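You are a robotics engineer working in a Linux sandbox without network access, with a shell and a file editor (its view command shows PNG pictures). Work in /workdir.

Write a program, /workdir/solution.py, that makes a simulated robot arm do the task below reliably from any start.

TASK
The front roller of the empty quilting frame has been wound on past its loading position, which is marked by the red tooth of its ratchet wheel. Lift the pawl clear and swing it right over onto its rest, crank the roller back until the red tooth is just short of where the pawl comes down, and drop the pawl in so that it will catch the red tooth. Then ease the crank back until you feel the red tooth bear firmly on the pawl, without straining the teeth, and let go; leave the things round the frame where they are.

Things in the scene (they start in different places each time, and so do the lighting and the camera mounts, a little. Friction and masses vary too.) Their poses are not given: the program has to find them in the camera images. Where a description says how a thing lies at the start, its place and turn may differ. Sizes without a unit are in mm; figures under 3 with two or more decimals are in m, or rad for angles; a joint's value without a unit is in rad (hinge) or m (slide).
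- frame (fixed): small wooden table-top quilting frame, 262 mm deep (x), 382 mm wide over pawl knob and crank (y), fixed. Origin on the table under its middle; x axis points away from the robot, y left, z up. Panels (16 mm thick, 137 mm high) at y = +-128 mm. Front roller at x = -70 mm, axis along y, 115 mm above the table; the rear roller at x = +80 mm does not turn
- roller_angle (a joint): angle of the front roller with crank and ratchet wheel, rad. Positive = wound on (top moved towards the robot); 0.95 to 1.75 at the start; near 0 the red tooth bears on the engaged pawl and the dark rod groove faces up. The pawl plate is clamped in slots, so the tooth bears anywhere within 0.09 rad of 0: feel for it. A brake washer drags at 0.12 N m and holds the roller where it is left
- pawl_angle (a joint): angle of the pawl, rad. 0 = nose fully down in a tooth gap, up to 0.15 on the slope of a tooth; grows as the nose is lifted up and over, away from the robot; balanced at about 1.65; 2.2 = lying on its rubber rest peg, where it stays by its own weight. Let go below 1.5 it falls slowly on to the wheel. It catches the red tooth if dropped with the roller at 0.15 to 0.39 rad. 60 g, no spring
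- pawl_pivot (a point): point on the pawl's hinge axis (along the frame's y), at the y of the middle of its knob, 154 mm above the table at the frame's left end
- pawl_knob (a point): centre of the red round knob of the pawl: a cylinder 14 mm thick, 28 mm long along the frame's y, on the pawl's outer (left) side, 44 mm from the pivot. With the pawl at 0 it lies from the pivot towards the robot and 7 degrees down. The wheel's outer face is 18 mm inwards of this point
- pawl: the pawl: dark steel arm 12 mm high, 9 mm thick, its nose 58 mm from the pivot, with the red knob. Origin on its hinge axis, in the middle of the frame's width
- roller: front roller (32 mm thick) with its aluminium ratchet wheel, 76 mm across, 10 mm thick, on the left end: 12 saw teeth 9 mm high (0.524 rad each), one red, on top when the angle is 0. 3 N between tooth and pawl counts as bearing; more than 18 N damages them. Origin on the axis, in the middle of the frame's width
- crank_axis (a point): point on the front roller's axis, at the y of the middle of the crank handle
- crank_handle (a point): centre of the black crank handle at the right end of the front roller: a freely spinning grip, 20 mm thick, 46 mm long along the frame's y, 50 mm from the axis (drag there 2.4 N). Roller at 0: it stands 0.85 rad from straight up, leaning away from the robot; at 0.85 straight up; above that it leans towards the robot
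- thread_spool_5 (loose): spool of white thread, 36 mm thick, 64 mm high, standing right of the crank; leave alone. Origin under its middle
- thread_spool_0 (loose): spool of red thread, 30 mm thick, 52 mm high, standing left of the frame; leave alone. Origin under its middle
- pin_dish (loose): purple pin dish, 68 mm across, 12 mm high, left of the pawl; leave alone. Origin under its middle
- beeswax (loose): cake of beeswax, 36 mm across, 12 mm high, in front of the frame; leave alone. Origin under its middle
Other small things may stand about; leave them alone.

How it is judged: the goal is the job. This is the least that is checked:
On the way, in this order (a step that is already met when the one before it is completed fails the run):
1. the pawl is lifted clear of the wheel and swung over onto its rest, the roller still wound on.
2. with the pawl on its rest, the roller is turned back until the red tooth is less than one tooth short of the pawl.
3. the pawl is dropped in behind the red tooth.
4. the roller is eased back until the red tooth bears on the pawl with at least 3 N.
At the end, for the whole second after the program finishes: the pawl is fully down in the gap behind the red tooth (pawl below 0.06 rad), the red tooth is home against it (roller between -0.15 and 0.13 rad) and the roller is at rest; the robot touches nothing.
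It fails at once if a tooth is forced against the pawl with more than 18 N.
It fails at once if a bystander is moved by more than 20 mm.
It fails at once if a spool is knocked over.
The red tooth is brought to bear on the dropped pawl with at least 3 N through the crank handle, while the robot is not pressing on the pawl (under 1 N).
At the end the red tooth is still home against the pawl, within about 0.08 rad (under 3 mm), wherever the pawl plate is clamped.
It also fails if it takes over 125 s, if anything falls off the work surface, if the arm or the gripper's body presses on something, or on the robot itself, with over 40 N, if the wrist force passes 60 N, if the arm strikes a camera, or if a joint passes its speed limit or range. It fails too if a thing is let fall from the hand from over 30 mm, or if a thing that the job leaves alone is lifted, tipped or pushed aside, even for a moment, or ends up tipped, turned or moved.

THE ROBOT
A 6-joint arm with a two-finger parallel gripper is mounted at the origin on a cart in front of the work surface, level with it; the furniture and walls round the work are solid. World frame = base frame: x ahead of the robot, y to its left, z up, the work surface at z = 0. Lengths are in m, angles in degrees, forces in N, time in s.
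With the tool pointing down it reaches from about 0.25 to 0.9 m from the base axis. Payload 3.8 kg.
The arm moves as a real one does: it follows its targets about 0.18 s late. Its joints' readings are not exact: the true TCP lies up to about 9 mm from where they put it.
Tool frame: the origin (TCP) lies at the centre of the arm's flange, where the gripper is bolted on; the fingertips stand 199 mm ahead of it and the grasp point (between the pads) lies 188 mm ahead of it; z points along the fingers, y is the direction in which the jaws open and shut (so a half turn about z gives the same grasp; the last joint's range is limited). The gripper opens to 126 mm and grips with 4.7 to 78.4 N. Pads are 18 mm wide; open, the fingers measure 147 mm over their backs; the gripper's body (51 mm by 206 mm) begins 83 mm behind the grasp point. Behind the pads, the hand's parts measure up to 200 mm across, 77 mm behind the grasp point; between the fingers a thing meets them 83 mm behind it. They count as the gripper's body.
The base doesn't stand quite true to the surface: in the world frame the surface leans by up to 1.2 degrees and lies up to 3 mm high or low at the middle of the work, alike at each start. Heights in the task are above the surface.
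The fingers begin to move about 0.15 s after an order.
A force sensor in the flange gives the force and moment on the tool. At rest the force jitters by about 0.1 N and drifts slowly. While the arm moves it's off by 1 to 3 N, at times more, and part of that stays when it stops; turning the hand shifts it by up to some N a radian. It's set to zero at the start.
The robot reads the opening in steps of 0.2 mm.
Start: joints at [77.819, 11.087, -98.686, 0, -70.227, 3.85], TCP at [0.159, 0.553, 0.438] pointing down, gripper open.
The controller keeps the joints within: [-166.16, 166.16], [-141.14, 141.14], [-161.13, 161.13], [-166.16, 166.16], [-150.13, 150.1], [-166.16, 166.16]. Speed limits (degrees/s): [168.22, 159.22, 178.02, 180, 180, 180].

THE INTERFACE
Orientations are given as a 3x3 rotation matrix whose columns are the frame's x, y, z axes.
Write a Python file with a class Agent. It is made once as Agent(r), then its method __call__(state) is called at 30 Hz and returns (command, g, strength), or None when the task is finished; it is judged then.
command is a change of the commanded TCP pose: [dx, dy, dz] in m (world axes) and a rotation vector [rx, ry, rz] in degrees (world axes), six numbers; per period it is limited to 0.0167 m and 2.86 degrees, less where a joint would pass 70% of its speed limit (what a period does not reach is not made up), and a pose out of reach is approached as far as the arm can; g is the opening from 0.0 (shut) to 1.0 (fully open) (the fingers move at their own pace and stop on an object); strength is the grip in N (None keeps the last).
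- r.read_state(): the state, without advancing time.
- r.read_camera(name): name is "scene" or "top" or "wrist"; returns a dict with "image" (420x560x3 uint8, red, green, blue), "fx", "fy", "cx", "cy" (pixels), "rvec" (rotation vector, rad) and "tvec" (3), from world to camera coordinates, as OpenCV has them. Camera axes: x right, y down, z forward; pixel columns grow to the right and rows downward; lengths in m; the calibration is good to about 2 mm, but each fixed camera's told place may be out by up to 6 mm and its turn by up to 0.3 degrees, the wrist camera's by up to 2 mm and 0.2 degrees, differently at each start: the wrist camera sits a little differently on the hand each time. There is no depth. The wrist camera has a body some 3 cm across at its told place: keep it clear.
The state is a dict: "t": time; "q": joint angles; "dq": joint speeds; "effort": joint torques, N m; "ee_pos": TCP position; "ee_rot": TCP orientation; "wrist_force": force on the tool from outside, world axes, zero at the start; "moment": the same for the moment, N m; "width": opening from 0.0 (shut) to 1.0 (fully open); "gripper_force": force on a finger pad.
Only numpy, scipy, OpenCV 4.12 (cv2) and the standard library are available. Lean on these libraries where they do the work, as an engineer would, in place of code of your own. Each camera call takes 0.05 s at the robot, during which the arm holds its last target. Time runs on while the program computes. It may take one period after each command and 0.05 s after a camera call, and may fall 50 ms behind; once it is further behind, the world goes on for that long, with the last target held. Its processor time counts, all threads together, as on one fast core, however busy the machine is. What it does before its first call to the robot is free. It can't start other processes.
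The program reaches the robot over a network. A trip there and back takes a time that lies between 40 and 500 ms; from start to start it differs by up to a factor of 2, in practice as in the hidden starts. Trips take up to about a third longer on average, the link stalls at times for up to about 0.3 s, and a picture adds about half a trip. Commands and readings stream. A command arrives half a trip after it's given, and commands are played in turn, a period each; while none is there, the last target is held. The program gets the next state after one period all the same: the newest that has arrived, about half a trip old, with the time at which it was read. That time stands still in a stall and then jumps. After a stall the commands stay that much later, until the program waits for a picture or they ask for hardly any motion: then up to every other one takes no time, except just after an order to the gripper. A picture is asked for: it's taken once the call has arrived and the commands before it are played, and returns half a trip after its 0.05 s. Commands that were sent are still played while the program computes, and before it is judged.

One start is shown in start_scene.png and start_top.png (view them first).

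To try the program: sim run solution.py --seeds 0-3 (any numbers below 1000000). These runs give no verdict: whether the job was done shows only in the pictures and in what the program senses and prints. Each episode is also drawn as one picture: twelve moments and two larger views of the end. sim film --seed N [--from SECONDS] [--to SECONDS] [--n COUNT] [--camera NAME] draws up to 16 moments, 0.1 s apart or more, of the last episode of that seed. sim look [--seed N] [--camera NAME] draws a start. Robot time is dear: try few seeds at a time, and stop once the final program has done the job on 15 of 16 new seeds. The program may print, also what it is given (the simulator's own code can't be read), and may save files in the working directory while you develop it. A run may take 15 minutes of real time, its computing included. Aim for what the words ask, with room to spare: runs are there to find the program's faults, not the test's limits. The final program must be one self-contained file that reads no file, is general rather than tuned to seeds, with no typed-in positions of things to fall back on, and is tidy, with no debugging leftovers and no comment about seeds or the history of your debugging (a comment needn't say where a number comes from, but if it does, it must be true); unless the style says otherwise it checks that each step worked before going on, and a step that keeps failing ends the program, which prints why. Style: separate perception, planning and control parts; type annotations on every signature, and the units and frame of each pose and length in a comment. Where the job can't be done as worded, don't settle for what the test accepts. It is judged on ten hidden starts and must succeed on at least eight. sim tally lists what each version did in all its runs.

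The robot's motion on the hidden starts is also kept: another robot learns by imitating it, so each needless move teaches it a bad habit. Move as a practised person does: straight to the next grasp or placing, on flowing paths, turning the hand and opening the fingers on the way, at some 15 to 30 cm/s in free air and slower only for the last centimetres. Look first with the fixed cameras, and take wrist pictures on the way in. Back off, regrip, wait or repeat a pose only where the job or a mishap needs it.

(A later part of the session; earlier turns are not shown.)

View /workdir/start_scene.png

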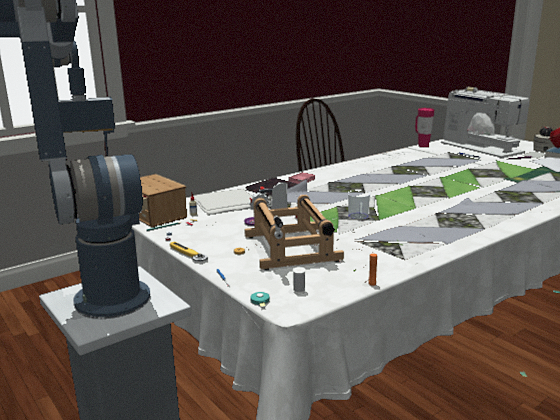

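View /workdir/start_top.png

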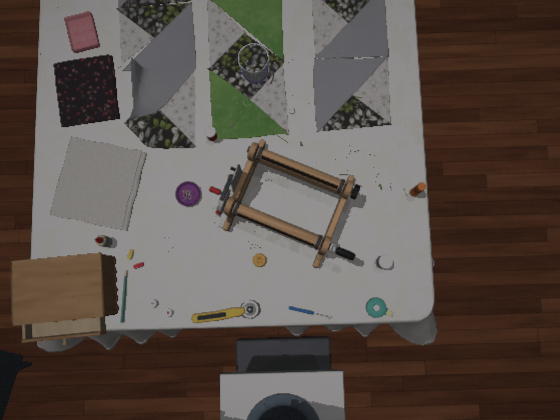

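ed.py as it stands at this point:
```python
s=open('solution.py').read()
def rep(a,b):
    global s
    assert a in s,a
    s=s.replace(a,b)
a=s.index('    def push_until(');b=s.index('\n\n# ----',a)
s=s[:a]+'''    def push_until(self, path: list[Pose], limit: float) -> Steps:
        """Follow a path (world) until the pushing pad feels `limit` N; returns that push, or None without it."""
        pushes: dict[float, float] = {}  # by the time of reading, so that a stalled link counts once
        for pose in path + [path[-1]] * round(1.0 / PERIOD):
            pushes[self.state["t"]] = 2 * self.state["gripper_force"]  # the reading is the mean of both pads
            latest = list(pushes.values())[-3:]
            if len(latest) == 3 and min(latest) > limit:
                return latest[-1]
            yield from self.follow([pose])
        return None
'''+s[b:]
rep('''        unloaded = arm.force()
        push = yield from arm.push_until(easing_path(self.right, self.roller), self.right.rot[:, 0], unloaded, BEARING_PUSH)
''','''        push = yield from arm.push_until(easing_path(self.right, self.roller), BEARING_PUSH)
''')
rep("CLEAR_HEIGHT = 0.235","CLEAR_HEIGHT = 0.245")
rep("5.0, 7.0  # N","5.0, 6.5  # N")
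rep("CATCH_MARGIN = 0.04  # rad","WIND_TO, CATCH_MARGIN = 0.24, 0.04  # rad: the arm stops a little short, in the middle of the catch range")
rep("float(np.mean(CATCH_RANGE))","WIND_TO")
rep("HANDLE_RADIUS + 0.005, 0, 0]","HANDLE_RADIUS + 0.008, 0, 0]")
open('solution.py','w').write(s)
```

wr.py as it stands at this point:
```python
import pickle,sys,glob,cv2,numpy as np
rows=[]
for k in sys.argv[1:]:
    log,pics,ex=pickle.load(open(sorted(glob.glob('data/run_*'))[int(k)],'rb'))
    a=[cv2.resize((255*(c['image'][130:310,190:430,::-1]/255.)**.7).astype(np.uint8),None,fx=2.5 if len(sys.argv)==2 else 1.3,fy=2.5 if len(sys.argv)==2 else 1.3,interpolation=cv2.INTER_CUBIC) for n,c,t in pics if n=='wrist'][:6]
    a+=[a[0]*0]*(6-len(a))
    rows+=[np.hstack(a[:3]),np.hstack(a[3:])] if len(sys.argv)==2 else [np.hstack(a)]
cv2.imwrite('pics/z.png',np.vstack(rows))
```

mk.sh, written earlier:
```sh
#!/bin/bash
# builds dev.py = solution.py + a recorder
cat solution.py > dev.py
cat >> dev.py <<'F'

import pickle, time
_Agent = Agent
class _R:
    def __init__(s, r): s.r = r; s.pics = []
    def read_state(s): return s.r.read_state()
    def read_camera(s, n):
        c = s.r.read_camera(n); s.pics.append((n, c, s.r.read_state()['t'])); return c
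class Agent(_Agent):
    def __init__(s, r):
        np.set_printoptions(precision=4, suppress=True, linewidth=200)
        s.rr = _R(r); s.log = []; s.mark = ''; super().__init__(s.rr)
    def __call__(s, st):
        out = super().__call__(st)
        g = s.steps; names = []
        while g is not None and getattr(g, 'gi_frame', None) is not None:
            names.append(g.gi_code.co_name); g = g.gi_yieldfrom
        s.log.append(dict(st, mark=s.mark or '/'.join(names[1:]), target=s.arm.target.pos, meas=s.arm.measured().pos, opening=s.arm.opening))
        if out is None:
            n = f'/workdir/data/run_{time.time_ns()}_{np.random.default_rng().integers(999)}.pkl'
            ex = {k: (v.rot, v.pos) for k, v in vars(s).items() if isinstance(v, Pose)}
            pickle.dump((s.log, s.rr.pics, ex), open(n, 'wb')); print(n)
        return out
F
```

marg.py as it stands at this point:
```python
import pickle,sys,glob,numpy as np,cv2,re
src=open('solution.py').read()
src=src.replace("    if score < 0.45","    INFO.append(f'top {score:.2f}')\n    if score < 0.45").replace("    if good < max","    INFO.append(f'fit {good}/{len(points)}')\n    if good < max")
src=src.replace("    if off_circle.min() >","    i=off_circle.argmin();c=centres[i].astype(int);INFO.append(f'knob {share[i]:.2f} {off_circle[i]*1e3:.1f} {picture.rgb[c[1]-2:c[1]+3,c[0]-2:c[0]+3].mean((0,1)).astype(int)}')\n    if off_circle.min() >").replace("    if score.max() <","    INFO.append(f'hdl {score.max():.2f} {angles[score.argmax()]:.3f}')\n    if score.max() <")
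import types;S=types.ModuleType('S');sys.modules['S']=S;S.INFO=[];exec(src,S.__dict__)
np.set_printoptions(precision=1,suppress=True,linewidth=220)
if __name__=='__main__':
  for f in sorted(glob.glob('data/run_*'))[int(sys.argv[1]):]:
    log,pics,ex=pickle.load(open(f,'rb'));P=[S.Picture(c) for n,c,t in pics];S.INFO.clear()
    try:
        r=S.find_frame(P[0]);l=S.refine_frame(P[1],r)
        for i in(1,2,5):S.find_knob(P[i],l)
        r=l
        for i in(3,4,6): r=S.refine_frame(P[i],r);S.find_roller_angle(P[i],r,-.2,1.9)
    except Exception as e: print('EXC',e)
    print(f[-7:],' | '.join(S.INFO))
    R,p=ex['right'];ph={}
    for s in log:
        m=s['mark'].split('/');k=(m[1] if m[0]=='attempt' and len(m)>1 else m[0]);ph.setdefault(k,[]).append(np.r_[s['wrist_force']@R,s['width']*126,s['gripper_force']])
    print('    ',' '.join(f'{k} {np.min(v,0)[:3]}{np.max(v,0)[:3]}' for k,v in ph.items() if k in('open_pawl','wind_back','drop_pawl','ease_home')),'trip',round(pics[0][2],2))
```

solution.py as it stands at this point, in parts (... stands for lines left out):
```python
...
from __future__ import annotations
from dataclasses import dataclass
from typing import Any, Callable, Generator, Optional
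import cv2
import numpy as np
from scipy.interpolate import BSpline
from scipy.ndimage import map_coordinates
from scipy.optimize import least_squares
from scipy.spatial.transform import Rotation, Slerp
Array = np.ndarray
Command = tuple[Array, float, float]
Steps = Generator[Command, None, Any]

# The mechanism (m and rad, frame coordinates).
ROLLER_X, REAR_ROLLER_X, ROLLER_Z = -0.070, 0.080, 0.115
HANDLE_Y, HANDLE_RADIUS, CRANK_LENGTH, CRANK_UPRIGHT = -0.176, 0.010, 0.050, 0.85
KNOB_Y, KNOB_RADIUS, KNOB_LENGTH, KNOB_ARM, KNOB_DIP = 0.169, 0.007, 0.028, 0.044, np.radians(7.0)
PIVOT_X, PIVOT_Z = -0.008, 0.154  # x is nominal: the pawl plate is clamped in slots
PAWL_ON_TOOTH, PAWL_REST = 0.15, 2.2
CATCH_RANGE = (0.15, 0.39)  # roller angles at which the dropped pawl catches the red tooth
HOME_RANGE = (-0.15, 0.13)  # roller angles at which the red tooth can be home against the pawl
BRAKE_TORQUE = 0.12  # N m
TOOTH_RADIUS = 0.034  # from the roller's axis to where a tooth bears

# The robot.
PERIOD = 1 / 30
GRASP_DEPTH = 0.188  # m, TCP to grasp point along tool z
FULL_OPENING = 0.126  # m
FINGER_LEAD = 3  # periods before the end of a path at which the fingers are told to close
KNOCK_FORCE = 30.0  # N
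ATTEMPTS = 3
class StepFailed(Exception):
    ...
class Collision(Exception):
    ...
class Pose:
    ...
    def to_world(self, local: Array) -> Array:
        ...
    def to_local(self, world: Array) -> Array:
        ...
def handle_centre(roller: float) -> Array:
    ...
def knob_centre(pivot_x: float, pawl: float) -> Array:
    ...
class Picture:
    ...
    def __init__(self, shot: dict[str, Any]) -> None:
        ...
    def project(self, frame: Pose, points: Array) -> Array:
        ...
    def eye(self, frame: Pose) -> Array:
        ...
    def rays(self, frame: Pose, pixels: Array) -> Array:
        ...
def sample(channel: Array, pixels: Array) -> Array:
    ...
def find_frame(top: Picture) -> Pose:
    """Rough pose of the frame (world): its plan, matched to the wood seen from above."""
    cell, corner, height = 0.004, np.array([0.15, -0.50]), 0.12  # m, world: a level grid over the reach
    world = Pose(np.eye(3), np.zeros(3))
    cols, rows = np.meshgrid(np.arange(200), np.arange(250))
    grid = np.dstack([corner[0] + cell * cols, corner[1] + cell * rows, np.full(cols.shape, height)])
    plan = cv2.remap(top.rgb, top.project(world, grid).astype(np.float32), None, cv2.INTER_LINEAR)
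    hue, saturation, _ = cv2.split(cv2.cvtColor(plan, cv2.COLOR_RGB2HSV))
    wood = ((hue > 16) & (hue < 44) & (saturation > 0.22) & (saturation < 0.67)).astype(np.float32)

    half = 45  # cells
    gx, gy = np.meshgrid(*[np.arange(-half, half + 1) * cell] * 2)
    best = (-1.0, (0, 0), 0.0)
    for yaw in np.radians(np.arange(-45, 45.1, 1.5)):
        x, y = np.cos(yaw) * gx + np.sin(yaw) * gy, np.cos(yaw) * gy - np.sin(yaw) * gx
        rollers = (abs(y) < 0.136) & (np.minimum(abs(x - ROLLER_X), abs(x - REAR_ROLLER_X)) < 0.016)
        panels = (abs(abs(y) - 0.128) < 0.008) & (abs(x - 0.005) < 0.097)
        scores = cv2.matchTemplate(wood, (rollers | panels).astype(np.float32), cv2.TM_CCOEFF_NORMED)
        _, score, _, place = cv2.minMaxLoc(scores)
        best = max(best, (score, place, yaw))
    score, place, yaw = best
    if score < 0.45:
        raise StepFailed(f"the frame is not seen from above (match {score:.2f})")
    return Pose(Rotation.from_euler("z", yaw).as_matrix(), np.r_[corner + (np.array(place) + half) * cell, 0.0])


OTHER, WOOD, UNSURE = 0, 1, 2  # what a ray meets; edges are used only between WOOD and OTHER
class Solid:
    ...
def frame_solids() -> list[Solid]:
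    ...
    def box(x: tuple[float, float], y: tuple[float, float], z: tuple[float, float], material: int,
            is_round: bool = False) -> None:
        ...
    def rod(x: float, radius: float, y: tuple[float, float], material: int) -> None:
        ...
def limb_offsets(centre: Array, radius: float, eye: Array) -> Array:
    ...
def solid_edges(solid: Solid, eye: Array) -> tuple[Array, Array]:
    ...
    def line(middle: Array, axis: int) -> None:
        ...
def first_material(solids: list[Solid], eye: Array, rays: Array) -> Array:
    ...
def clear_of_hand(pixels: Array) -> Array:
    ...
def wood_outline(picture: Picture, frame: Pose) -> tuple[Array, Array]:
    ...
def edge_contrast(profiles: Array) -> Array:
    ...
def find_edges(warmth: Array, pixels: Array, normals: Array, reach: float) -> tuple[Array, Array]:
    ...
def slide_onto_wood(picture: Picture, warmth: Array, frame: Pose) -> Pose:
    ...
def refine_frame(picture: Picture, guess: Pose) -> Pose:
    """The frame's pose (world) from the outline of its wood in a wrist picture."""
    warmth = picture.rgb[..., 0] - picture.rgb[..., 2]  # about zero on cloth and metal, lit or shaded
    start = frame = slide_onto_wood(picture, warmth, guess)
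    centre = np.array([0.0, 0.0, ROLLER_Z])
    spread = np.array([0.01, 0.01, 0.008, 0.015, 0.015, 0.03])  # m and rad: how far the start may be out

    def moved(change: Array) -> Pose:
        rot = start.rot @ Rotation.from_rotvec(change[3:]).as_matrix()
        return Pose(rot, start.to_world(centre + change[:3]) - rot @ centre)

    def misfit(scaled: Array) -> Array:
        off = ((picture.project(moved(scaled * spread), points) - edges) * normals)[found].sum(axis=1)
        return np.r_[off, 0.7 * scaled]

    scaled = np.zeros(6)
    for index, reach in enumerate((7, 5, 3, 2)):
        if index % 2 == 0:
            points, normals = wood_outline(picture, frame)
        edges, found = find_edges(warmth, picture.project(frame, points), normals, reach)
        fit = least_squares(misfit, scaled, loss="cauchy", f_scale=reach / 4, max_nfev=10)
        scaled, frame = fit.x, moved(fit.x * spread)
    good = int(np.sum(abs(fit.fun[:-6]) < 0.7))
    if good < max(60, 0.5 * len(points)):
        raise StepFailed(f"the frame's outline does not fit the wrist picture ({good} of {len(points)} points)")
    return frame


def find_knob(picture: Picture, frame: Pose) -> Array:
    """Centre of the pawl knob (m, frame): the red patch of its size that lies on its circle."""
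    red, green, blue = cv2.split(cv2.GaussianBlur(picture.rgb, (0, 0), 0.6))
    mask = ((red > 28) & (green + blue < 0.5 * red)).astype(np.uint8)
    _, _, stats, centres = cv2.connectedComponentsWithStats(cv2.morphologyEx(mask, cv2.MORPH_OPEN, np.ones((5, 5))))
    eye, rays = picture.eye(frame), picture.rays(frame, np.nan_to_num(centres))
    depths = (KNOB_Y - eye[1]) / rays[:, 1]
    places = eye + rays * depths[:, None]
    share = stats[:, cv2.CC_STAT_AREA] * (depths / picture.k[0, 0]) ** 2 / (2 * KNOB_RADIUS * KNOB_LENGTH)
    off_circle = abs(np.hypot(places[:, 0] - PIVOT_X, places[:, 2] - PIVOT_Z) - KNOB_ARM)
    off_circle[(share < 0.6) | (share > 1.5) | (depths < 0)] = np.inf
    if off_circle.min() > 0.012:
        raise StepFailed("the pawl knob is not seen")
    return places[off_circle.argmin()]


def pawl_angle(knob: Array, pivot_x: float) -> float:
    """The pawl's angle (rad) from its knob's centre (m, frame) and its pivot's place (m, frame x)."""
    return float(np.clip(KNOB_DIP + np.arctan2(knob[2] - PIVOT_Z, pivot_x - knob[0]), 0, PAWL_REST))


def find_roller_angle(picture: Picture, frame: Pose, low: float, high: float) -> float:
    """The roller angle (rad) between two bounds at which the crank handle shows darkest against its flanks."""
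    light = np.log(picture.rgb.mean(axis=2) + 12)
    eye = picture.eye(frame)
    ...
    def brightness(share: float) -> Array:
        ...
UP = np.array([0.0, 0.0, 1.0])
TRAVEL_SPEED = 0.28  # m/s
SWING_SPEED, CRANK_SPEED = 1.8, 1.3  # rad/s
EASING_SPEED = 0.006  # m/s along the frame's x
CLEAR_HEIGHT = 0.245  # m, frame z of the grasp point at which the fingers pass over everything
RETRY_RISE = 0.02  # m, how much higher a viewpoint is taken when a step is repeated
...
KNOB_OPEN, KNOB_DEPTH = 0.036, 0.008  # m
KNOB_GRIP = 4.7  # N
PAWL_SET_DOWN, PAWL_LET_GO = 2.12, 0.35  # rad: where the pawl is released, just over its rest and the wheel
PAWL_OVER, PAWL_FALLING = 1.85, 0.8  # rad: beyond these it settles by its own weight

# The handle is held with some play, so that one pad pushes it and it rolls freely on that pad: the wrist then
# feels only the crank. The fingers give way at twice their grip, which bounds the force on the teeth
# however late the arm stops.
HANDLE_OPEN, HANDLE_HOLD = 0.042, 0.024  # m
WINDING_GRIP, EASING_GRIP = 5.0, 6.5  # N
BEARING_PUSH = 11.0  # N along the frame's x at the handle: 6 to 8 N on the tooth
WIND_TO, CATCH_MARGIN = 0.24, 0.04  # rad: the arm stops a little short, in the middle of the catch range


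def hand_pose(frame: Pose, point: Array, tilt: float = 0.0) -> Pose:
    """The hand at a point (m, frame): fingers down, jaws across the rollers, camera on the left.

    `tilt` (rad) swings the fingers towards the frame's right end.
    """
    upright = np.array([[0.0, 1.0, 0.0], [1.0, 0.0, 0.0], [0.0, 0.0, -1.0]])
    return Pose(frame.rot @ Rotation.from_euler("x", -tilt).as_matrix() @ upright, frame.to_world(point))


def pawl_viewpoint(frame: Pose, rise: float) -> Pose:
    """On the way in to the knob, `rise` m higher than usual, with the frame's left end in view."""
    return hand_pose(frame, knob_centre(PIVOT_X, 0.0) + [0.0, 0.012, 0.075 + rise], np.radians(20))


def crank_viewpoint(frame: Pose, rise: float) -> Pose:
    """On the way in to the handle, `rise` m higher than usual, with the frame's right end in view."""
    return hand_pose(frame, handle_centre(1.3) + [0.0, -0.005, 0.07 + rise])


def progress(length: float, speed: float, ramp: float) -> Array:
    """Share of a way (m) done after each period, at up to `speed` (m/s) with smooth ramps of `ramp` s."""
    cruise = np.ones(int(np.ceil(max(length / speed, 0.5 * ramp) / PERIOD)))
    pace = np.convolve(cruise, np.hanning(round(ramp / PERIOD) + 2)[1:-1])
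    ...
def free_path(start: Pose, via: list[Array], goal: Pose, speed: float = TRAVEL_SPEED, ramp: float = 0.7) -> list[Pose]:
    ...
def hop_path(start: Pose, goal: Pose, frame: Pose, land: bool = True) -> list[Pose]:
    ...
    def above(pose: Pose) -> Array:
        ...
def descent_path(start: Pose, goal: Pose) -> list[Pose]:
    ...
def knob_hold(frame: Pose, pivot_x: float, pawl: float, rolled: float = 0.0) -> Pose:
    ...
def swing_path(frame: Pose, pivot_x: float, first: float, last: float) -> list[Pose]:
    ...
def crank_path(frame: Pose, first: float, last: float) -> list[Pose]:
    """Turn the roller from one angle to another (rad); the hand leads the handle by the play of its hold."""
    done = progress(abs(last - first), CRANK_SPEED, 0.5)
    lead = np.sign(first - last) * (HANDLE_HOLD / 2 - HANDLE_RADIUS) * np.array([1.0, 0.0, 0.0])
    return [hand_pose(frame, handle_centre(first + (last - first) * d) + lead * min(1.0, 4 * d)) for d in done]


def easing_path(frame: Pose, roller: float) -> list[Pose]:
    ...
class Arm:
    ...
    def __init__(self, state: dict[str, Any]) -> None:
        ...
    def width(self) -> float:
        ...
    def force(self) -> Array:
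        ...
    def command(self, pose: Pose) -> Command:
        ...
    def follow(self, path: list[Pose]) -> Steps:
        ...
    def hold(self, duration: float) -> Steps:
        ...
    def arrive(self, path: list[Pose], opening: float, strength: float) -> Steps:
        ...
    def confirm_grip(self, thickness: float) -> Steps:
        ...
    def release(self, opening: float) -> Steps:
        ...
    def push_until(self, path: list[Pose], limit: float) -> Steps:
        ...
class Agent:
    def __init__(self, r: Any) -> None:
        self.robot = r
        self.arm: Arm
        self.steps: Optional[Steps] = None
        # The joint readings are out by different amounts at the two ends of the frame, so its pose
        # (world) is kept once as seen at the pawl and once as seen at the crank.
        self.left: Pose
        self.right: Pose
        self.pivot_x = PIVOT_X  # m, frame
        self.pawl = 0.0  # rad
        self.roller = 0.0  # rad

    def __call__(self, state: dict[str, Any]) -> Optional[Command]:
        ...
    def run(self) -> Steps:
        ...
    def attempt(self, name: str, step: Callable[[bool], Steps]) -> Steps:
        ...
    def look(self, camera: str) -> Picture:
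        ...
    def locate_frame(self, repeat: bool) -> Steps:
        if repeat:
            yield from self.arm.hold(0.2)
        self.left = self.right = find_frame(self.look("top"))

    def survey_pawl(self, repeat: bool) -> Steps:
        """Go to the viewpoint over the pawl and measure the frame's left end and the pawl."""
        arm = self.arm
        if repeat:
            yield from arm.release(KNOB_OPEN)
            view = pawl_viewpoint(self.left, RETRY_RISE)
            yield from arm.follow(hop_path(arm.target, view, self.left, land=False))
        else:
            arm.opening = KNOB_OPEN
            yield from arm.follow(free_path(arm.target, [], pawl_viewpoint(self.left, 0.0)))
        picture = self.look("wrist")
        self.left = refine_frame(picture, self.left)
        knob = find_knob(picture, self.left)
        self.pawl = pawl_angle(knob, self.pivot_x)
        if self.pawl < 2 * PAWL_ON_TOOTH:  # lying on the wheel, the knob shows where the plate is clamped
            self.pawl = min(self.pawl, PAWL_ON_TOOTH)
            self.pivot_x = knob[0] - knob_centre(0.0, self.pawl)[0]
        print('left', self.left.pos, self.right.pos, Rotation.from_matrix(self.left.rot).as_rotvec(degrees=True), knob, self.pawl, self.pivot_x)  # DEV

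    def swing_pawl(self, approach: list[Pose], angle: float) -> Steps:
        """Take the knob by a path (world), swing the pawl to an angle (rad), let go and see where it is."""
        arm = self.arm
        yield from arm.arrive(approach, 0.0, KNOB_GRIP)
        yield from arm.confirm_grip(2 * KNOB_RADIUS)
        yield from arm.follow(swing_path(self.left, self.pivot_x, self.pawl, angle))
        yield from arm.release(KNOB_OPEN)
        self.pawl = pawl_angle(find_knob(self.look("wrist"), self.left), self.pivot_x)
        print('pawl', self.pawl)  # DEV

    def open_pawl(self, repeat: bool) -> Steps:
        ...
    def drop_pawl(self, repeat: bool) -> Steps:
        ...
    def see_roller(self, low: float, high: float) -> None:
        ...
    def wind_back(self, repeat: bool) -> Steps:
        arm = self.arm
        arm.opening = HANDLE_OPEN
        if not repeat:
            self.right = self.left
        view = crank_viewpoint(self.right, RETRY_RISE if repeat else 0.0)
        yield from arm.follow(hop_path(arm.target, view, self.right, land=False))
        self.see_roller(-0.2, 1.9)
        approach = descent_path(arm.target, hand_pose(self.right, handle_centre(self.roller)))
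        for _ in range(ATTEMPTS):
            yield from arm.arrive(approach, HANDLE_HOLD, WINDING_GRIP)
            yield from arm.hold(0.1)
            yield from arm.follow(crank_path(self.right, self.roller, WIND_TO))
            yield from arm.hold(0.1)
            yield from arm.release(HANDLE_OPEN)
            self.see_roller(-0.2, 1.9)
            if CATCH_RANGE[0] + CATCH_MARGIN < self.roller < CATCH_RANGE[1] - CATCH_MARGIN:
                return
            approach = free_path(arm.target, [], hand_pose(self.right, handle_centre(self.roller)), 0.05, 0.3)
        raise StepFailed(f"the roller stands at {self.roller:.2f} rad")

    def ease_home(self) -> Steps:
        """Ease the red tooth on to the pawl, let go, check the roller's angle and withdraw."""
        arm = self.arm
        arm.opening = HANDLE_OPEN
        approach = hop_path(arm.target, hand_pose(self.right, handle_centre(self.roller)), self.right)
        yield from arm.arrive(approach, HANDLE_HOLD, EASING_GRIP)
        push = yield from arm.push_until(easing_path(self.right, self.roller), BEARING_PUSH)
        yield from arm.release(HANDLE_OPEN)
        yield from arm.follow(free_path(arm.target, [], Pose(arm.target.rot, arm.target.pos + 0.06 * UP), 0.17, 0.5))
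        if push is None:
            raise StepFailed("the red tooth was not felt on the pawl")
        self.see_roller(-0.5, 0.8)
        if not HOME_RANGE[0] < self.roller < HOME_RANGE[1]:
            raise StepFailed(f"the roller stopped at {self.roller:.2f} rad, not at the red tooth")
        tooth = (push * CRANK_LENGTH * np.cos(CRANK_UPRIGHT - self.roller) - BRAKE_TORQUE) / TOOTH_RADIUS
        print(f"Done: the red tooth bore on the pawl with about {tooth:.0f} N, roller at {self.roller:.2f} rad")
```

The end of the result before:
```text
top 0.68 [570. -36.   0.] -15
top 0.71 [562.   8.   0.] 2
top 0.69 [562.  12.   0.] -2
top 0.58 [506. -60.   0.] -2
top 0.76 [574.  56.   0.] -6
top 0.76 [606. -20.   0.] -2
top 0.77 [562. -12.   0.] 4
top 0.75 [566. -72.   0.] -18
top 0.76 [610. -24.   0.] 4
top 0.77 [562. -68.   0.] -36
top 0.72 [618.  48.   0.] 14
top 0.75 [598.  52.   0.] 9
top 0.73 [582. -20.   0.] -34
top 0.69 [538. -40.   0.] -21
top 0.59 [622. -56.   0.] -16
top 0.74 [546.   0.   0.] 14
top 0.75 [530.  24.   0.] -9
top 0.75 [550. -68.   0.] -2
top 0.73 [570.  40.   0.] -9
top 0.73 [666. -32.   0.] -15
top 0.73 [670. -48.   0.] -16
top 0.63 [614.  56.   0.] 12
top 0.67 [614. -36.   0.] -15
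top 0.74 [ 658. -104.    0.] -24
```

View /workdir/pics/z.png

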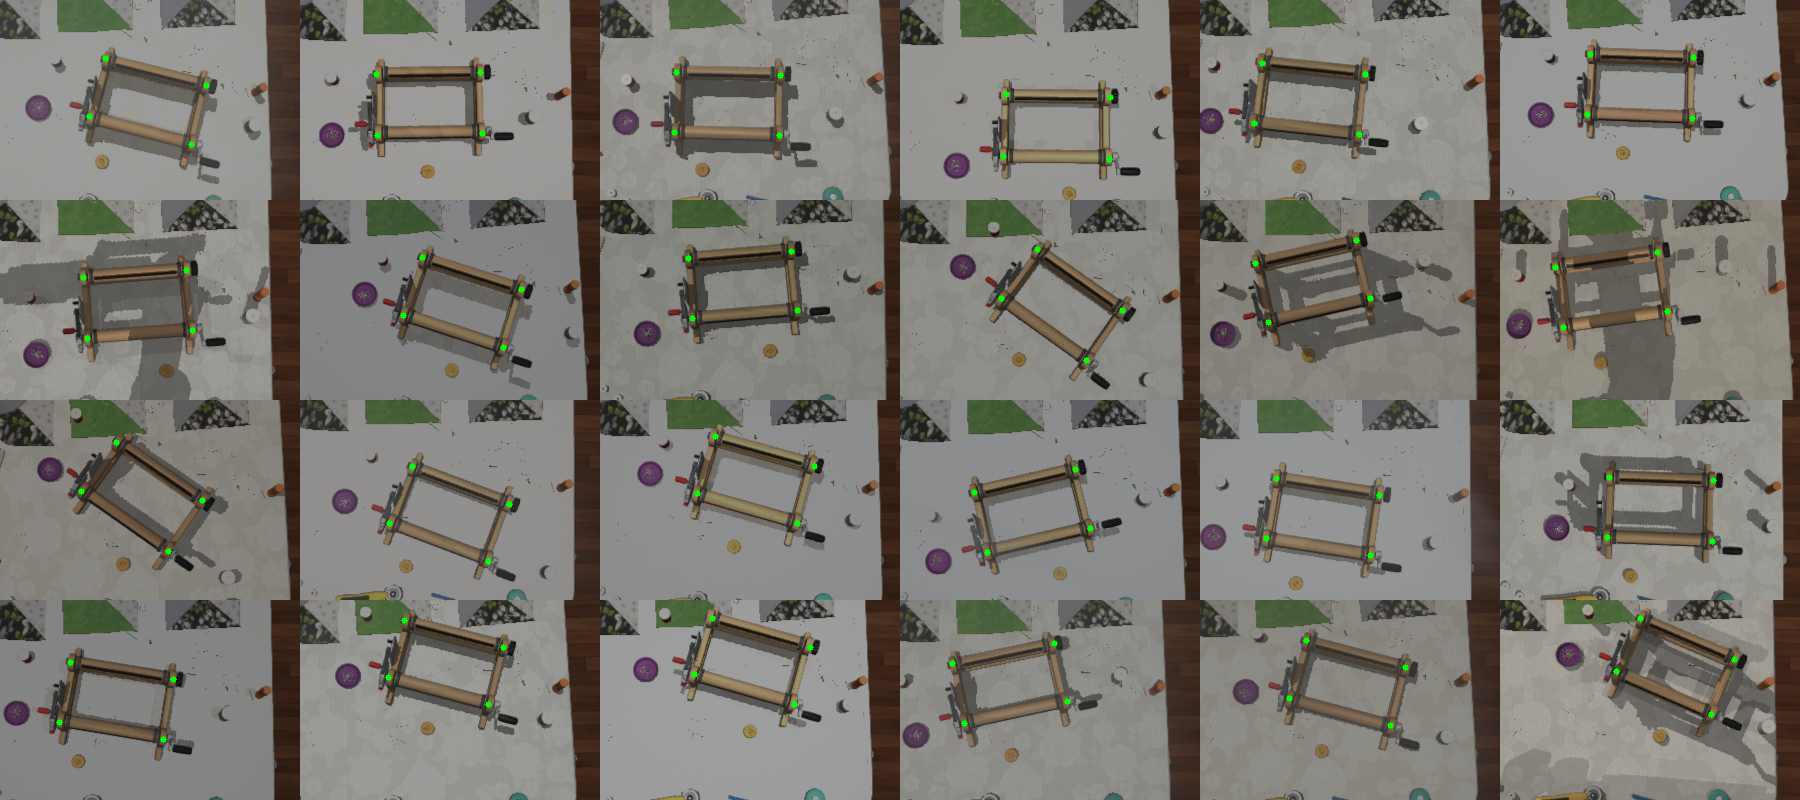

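```bash
cd /workdir; cat > ed.py <<'E'
s=open('solution.py').read()
def rep(a,b):
    global s
    assert a in s,a
    s=s.replace(a,b)
a=s.index('def find_knob(');b=s.index('def pawl_angle(')
s=s[:a]+'''def find_knob(picture: Picture, frame: Pose) -> Array:
    """Centre of the pawl knob (m, frame): the purest red patch on its circle, checked by its size."""
    eye = picture.eye(frame)
    red, green, blue = cv2.split(cv2.GaussianBlur(picture.rgb, (0, 0), 0.6))
    paleness = (green + blue + 6) / (red + 3)  # 2 on grey, about 1 on wood, near 0 on the knob
    circle = picture.project(frame, np.array([knob_centre(PIVOT_X, a) for a in np.linspace(0, PAWL_REST, 120)]))
    on_circle = sample(cv2.blur(paleness, (9, 9)), circle)
    col, row = np.clip(circle[on_circle.argmin()], 0, np.array(red.shape[::-1]) - 1).astype(int)
    mask = cv2.morphologyEx((paleness < on_circle.min() + 0.4).astype(np.uint8), cv2.MORPH_OPEN, np.ones((5, 5)))
    _, labels, stats, centres = cv2.connectedComponentsWithStats(mask)
    patch = labels[row, col]
    ray = picture.rays(frame, centres[[patch]])[0]
    depth = (KNOB_Y - eye[1]) / ray[1]
    share = stats[patch, cv2.CC_STAT_AREA] * (depth / picture.k[0, 0]) ** 2 / (2 * KNOB_RADIUS * KNOB_LENGTH)
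    if on_circle.min() > 0.65 or not 0.55 < share < 1.5:
        raise StepFailed("the pawl knob is not seen")
    return eye + depth * ray


'''+s[b:]
rep("(hue > 16) & (hue < 44) & (saturation > 0.22)","(hue > 12) & (hue < 58) & (saturation > 0.2)")
rep("np.arange(-45, 45.1, 1.5)","np.arange(-54, 54.1, 1.5)")
rep("PIVOT_X, PIVOT_Z = -0.008","PIVOT_X, PIVOT_Z = -0.010")
rep("    warmth = picture.rgb[..., 0] - picture.rgb[..., 2]  # about zero on cloth and metal, lit or shaded\n",
"    red, green, blue = cv2.split(picture.rgb)\n    warmth = red - blue - np.maximum(green - red, 0)  # high on wood; about zero on cloth and metal, lit or shaded\n")
rep("WIND_TO, CATCH_MARGIN = 0.24, 0.04  # rad: the arm stops a little short, in the middle of the catch range","WIND_SHORTFALL = 0.055  # rad by which the roller stops short of where the lagging arm is sent\nCATCH_MARGIN = 0.04  # rad kept from the ends of the catch range")
rep('''    """Turn the roller from one angle to another (rad); the hand leads the handle by the play of its hold."""
''','''    """Turn the roller from one angle to another (rad); the hand leads the handle by the play of its hold."""
    last += np.sign(last - first) * WIND_SHORTFALL
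''')
rep("self.roller, WIND_TO)","self.roller, sum(CATCH_RANGE) / 2)")
rep('''def pawl_viewpoint(frame: Pose, rise: float) -> Pose:
    """On the way in to the knob, `rise` m higher than usual, with the frame's left end in view."""
    return hand_pose(frame, knob_centre(PIVOT_X, 0.0) + [0.0, 0.012, 0.075 + rise], np.radians(20))
''','''def pawl_viewpoint(frame: Pose, pawl: float) -> Pose:
    """On the way in to the knob of a pawl at about this angle (rad), with the frame's left end in view."""
    return hand_pose(frame, knob_centre(PIVOT_X, pawl) + [0.0, 0.012, 0.075], np.radians(20))
''')
rep('''def crank_viewpoint(frame: Pose, rise: float) -> Pose:
    """On the way in to the handle, `rise` m higher than usual, with the frame's right end in view."""
    return hand_pose(frame, handle_centre(1.3) + [0.0, -0.005, 0.07 + rise])
''','''def crank_viewpoint(frame: Pose, roller: float) -> Pose:
    """On the way in to the handle of a roller at about this angle (rad), with the frame's right end in view."""
    return hand_pose(frame, handle_centre(roller) + [0.0, -0.005, 0.07])


def raised(pose: Pose, rise: float) -> Pose:
    """The same pose (world), `rise` m higher."""
    return Pose(pose.rot, pose.pos + rise * UP)
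''')
rep('''        if repeat:
            yield from arm.release(KNOB_OPEN)
            view = pawl_viewpoint(self.left, RETRY_RISE)
            yield from arm.follow(hop_path(arm.target, view, self.left, land=False))
''','''        view = pawl_viewpoint(self.left, self.pawl)
        if repeat:
            yield from arm.release(KNOB_OPEN)
            yield from arm.follow(hop_path(arm.target, raised(view, RETRY_RISE), self.left, land=False))
''')
rep("free_path(arm.target, [], pawl_viewpoint(self.left, 0.0))","free_path(arm.target, [], view)")
rep("view = crank_viewpoint(self.right, RETRY_RISE if repeat else 0.0)","view = raised(crank_viewpoint(self.right, self.roller), RETRY_RISE if repeat else 0.0)")
rep("self.roller = 0.0  # rad","self.roller = sum(START_RANGE) / 2  # rad")
rep("CATCH_RANGE = (","START_RANGE = (0.95, 1.75)  # roller angles at the start\nCATCH_RANGE = (")
rep("Pose(arm.target.rot, arm.target.pos + 0.06 * UP)","raised(arm.target, 0.06)")
rep('''self.pawl, angle))
        yield from arm.release''','''self.pawl, angle))
        self.pawl = angle
        yield from arm.release''')
open('solution.py','w').write(s)
m=open('marg.py').read()
a=m.index('src=src.replace("    if off_circle');b=m.index('.replace("    if score.max()')
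m=m[:a]+'''src=src.replace("    if on_circle.min() >","    INFO.append(f'knob {share:.2f} {on_circle.min():.2f} {(eye+depth*ray)[::2]*1e3}')\\n    if on_circle.min() >")'''+m[b:]
open('marg.py','w').write(m)
E
python3 ed.py; ./mk.sh; python3 marg.py -5 | grep top;  for s in 103 109 114 123; do sim run dev.py --seeds $s | grep -v -e drawn -e '1 run'; done; python3 marg.py -4;python3 wr.py -4 -3 -2 -1
```

View /workdir/pics/z.png

```text
877.pkl top 0.78 | fit 115/119 | knob 0.79 0.22 [-51.2 149.3] | knob 0.92 0.23 [ 13.1 193.4] | knob 0.89 0.21 [-51.4 159.1] | fit 190/197 | hdl 1.42 1.616 | fit 158/176 | hdl 1.51 0.316 | fit 160/169 | hdl 1.44 -0.096
347.pkl top 0.76 | fit 114/119 | knob 0.80 0.30 [-54.2 152.3] | knob 0.87 0.38 [  8.1 196.3] | knob 0.87 0.35 [-55.  156.7] | fit 173/193 | hdl 1.22 1.212 | fit 153/176 | hdl 1.47 0.324 | fit 158/172 | hdl 1.27 0.000
798.pkl top 0.77 | fit 108/115 | knob 0.83 0.12 [-54.4 155.1] | knob 0.92 0.22 [  9.8 191.8] | knob 0.91 0.22 [-54.1 152.8] | fit 172/191 | hdl 1.56 1.036 | fit 149/176 | hdl 1.99 0.304 | fit 167/187 | hdl 1.55 0.024
576.pkl top 0.77 | fit 91/120 | knob 0.78 0.23 [-55.2 154.2] | knob 0.93 0.27 [  9.2 190.3] | knob 0.87 0.26 [-54.9 153.1] | fit 165/233 | hdl 1.03 1.448 | fit 155/176 | hdl 1.63 0.292 | fit 153/186 | hdl 1.21 0.012
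722.pkl top 0.79 | fit 112/116 | knob 0.80 0.23 [-52.8 155.4] | knob 0.89 0.10 [ 11.6 192.4] | knob 0.86 0.10 [-53.1 158.6] | fit 177/198 | hdl 1.56 1.436 | fit 162/178 | hdl 1.84 0.280 | fit 153/170 | hdl 1.65 -0.060
seed 103: ran (26.3 s, 0.26 s of it while the program computed)
  peaks (forces smoothed over 0.04 s; joint_speed as a share of its limit): {'wrist_N': 16.34, 'joint_speed': 0.21}
  printed:
    left [ 0.5062 -0.0921 -0.0044] [ 0.51  -0.076  0.   ] [-1.2634 -0.018  -0.555 ] [-0.0562  0.169   0.1571] 0.15 -0.012204532247282282
    pawl 2.1823310084417225
    right [ 0.506  -0.0857 -0.0075] [-0.5355 -0.0978 -0.5341] 1.6480000000000017
    right [ 0.5046 -0.0857 -0.0053] [-0.3097  0.3603 -0.4967] 0.23200000000000037
    pawl 0.2203840775921942
    right [ 0.5049 -0.0859 -0.0048] [-0.4189  0.2554 -0.541 ] 0.0680000000000005
    Done: the red tooth bore on the pawl with about 9 N, roller at 0.07 rad
    /workdir/data/run_1799220796250559989_70.pkl
seed 109: ran (27.4 s, 0.2 s of it while the program computed)
  peaks (forces smoothed over 0.04 s; joint_speed as a share of its limit): {'wrist_N': 13.19, 'joint_speed': 0.23}
  printed:
    left [ 0.5664 -0.0867 -0.004 ] [ 0.566 -0.088  0.   ] [ -1.1426  -0.1446 -35.0396] [-0.0561  0.169   0.1543] 0.1294590163327093 -0.012064143564360322
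    pawl 2.1630208000892543
    right [ 0.5662 -0.0827 -0.0068] [ -0.468   -0.2673 -34.9106] 1.4360000000000015
    right [ 0.5653 -0.0816 -0.0051] [ -0.1665   0.1737 -34.9455] 0.20800000000000035
    pawl 0.36616708357846
    right [ 0.5658 -0.0817 -0.0045] [ -0.172    0.0155 -34.9601] 0.056000000000000494
    Done: the red tooth bore on the pawl with about 9 N, roller at 0.06 rad
    /workdir/data/run_1799220816824790367_26.pkl
seed 114: ran (28.0 s, 0.24 s of it while the program computed)
  peaks (forces smoothed over 0.04 s; joint_speed as a share of its limit): {'wrist_N': 13.73, 'joint_speed': 0.18}
  printed:
    left [ 0.6066 -0.0699 -0.0051] [ 0.602 -0.068  0.   ] [ -1.3036  -0.1419 -15.2311] [-0.0527  0.169   0.1565] 0.15 -0.008705733806410022
    pawl 2.144895966010482
    right [ 0.6058 -0.0643 -0.0082] [ -0.3703  -0.2679 -15.2361] 1.4360000000000015
    right [ 0.6045 -0.0642 -0.0063] [ -0.2461   0.3168 -15.2472] 0.2720000000000004
    pawl 0.18874811907519756
    right [ 0.6044 -0.0642 -0.0056] [ -0.2317   0.3916 -15.2466] -0.01599999999999957
    Done: the red tooth bore on the pawl with about 8 N, roller at -0.02 rad
    /workdir/data/run_1799220837461003077_491.pkl
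seed 123: ran (27.22 s, 0.19 s of it while the program computed)
  peaks (forces smoothed over 0.04 s; joint_speed as a share of its limit): {'wrist_N': 13.54, 'joint_speed': 0.19}
  printed:
    left [ 0.6296 -0.13   -0.0035] [ 0.638 -0.116  0.   ] [ -0.8684   0.1689 -22.6782] [-0.0522  0.169   0.1502] 0.031371089982639766 -0.008351141729525481
    pawl 2.1436115816282615
    right [ 0.6285 -0.1246 -0.0048] [ -0.0901   0.1215 -22.4823] 1.1000000000000012
    right [ 0.6278 -0.1248 -0.0034] [ -0.0225   0.3796 -22.4999] 0.2840000000000004
    pawl 0.20268641148128763
    right [ 0.6282 -0.1248 -0.0023] [ -0.016    0.0485 -22.5216] -0.07999999999999963
    Done: the red tooth bore on the pawl with about 7 N, roller at -0.08 rad
    /workdir/data/run_1799220859905118721_230.pkl
_70.pkl top 0.78 | fit 110/117 | knob 0.71 0.45 [-56.2 157.1] | knob 0.85 0.47 [  8.8 193.4] | knob 0.84 0.43 [-56.1 158.3] | fit 197/224 | hdl 1.05 1.648 | fit 162/176 | hdl 1.36 0.232 | fit 175/189 | hdl 1.10 0.068
     open_pawl [-11.2  -3.7  -6.4][3.8 3.7 6.8] wind_back [-6.1 -2.6 -1.8][1.8 4.  2. ] drop_pawl [-7.8 -2.3 -7.4][5.8 2.9 7.1] ease_home [-13.5  -9.5  -2.2][1.7 2.9 2.7] trip 0.26
_26.pkl top 0.78 | fit 120/127 | knob 0.83 0.16 [-56.1 154.3] | knob 0.89 0.20 [  8.5 194.5] | knob 0.88 0.18 [-55.7 164.9] | fit 176/191 | hdl 1.68 1.436 | fit 160/177 | hdl 2.09 0.208 | fit 175/188 | hdl 1.74 0.056
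     open_pawl [-10.5  -2.3  -7.6][2.7 6.7 7.2] wind_back [-5.1 -3.2 -1.7][1.4 3.4 2.3] drop_pawl [-10.   -4.2  -7.5][6.2 3.9 8.9] ease_home [-13.9  -3.3  -2.3][1.1 3.1 2.9] trip 0.36
491.pkl top 0.78 | fit 118/130 | knob 0.79 0.13 [-52.7 156.5] | knob 0.89 0.16 [ 11.  194.6] | knob 0.88 0.15 [-52.8 156.9] | fit 153/198 | hdl 1.86 1.436 | fit 146/176 | hdl 1.96 0.272 | fit 144/169 | hdl 1.78 -0.016
     open_pawl [-10.9  -4.7  -6.5][5.9 5.9 7. ] wind_back [-5.1 -2.6 -2.1][0.9 3.6 2.4] drop_pawl [-3.2 -4.6 -7.8][5.1 3.2 7.2] ease_home [-13.6  -2.2  -2.9][1.1 5.4 1.5] trip 0.33
230.pkl top 0.77 | fit 113/119 | knob 0.82 0.12 [-52.2 150.2] | knob 0.89 0.11 [ 11.3 194.5] | knob 0.86 0.10 [-52.8 157.6] | fit 177/196 | hdl 1.55 1.100 | fit 154/178 | hdl 1.66 0.284 | fit 149/170 | hdl 1.52 -0.080
     open_pawl [-2.5 -4.5 -7.9][11.   2.5  6.8] wind_back [-3.5 -2.6 -1.7][2.  2.3 2.1] drop_pawl [-4.3 -4.7 -7.6][5.7 2.4 7.4] ease_home [-13.   -1.8  -3. ][1.9 4.1 2.3] trip 0.24
```

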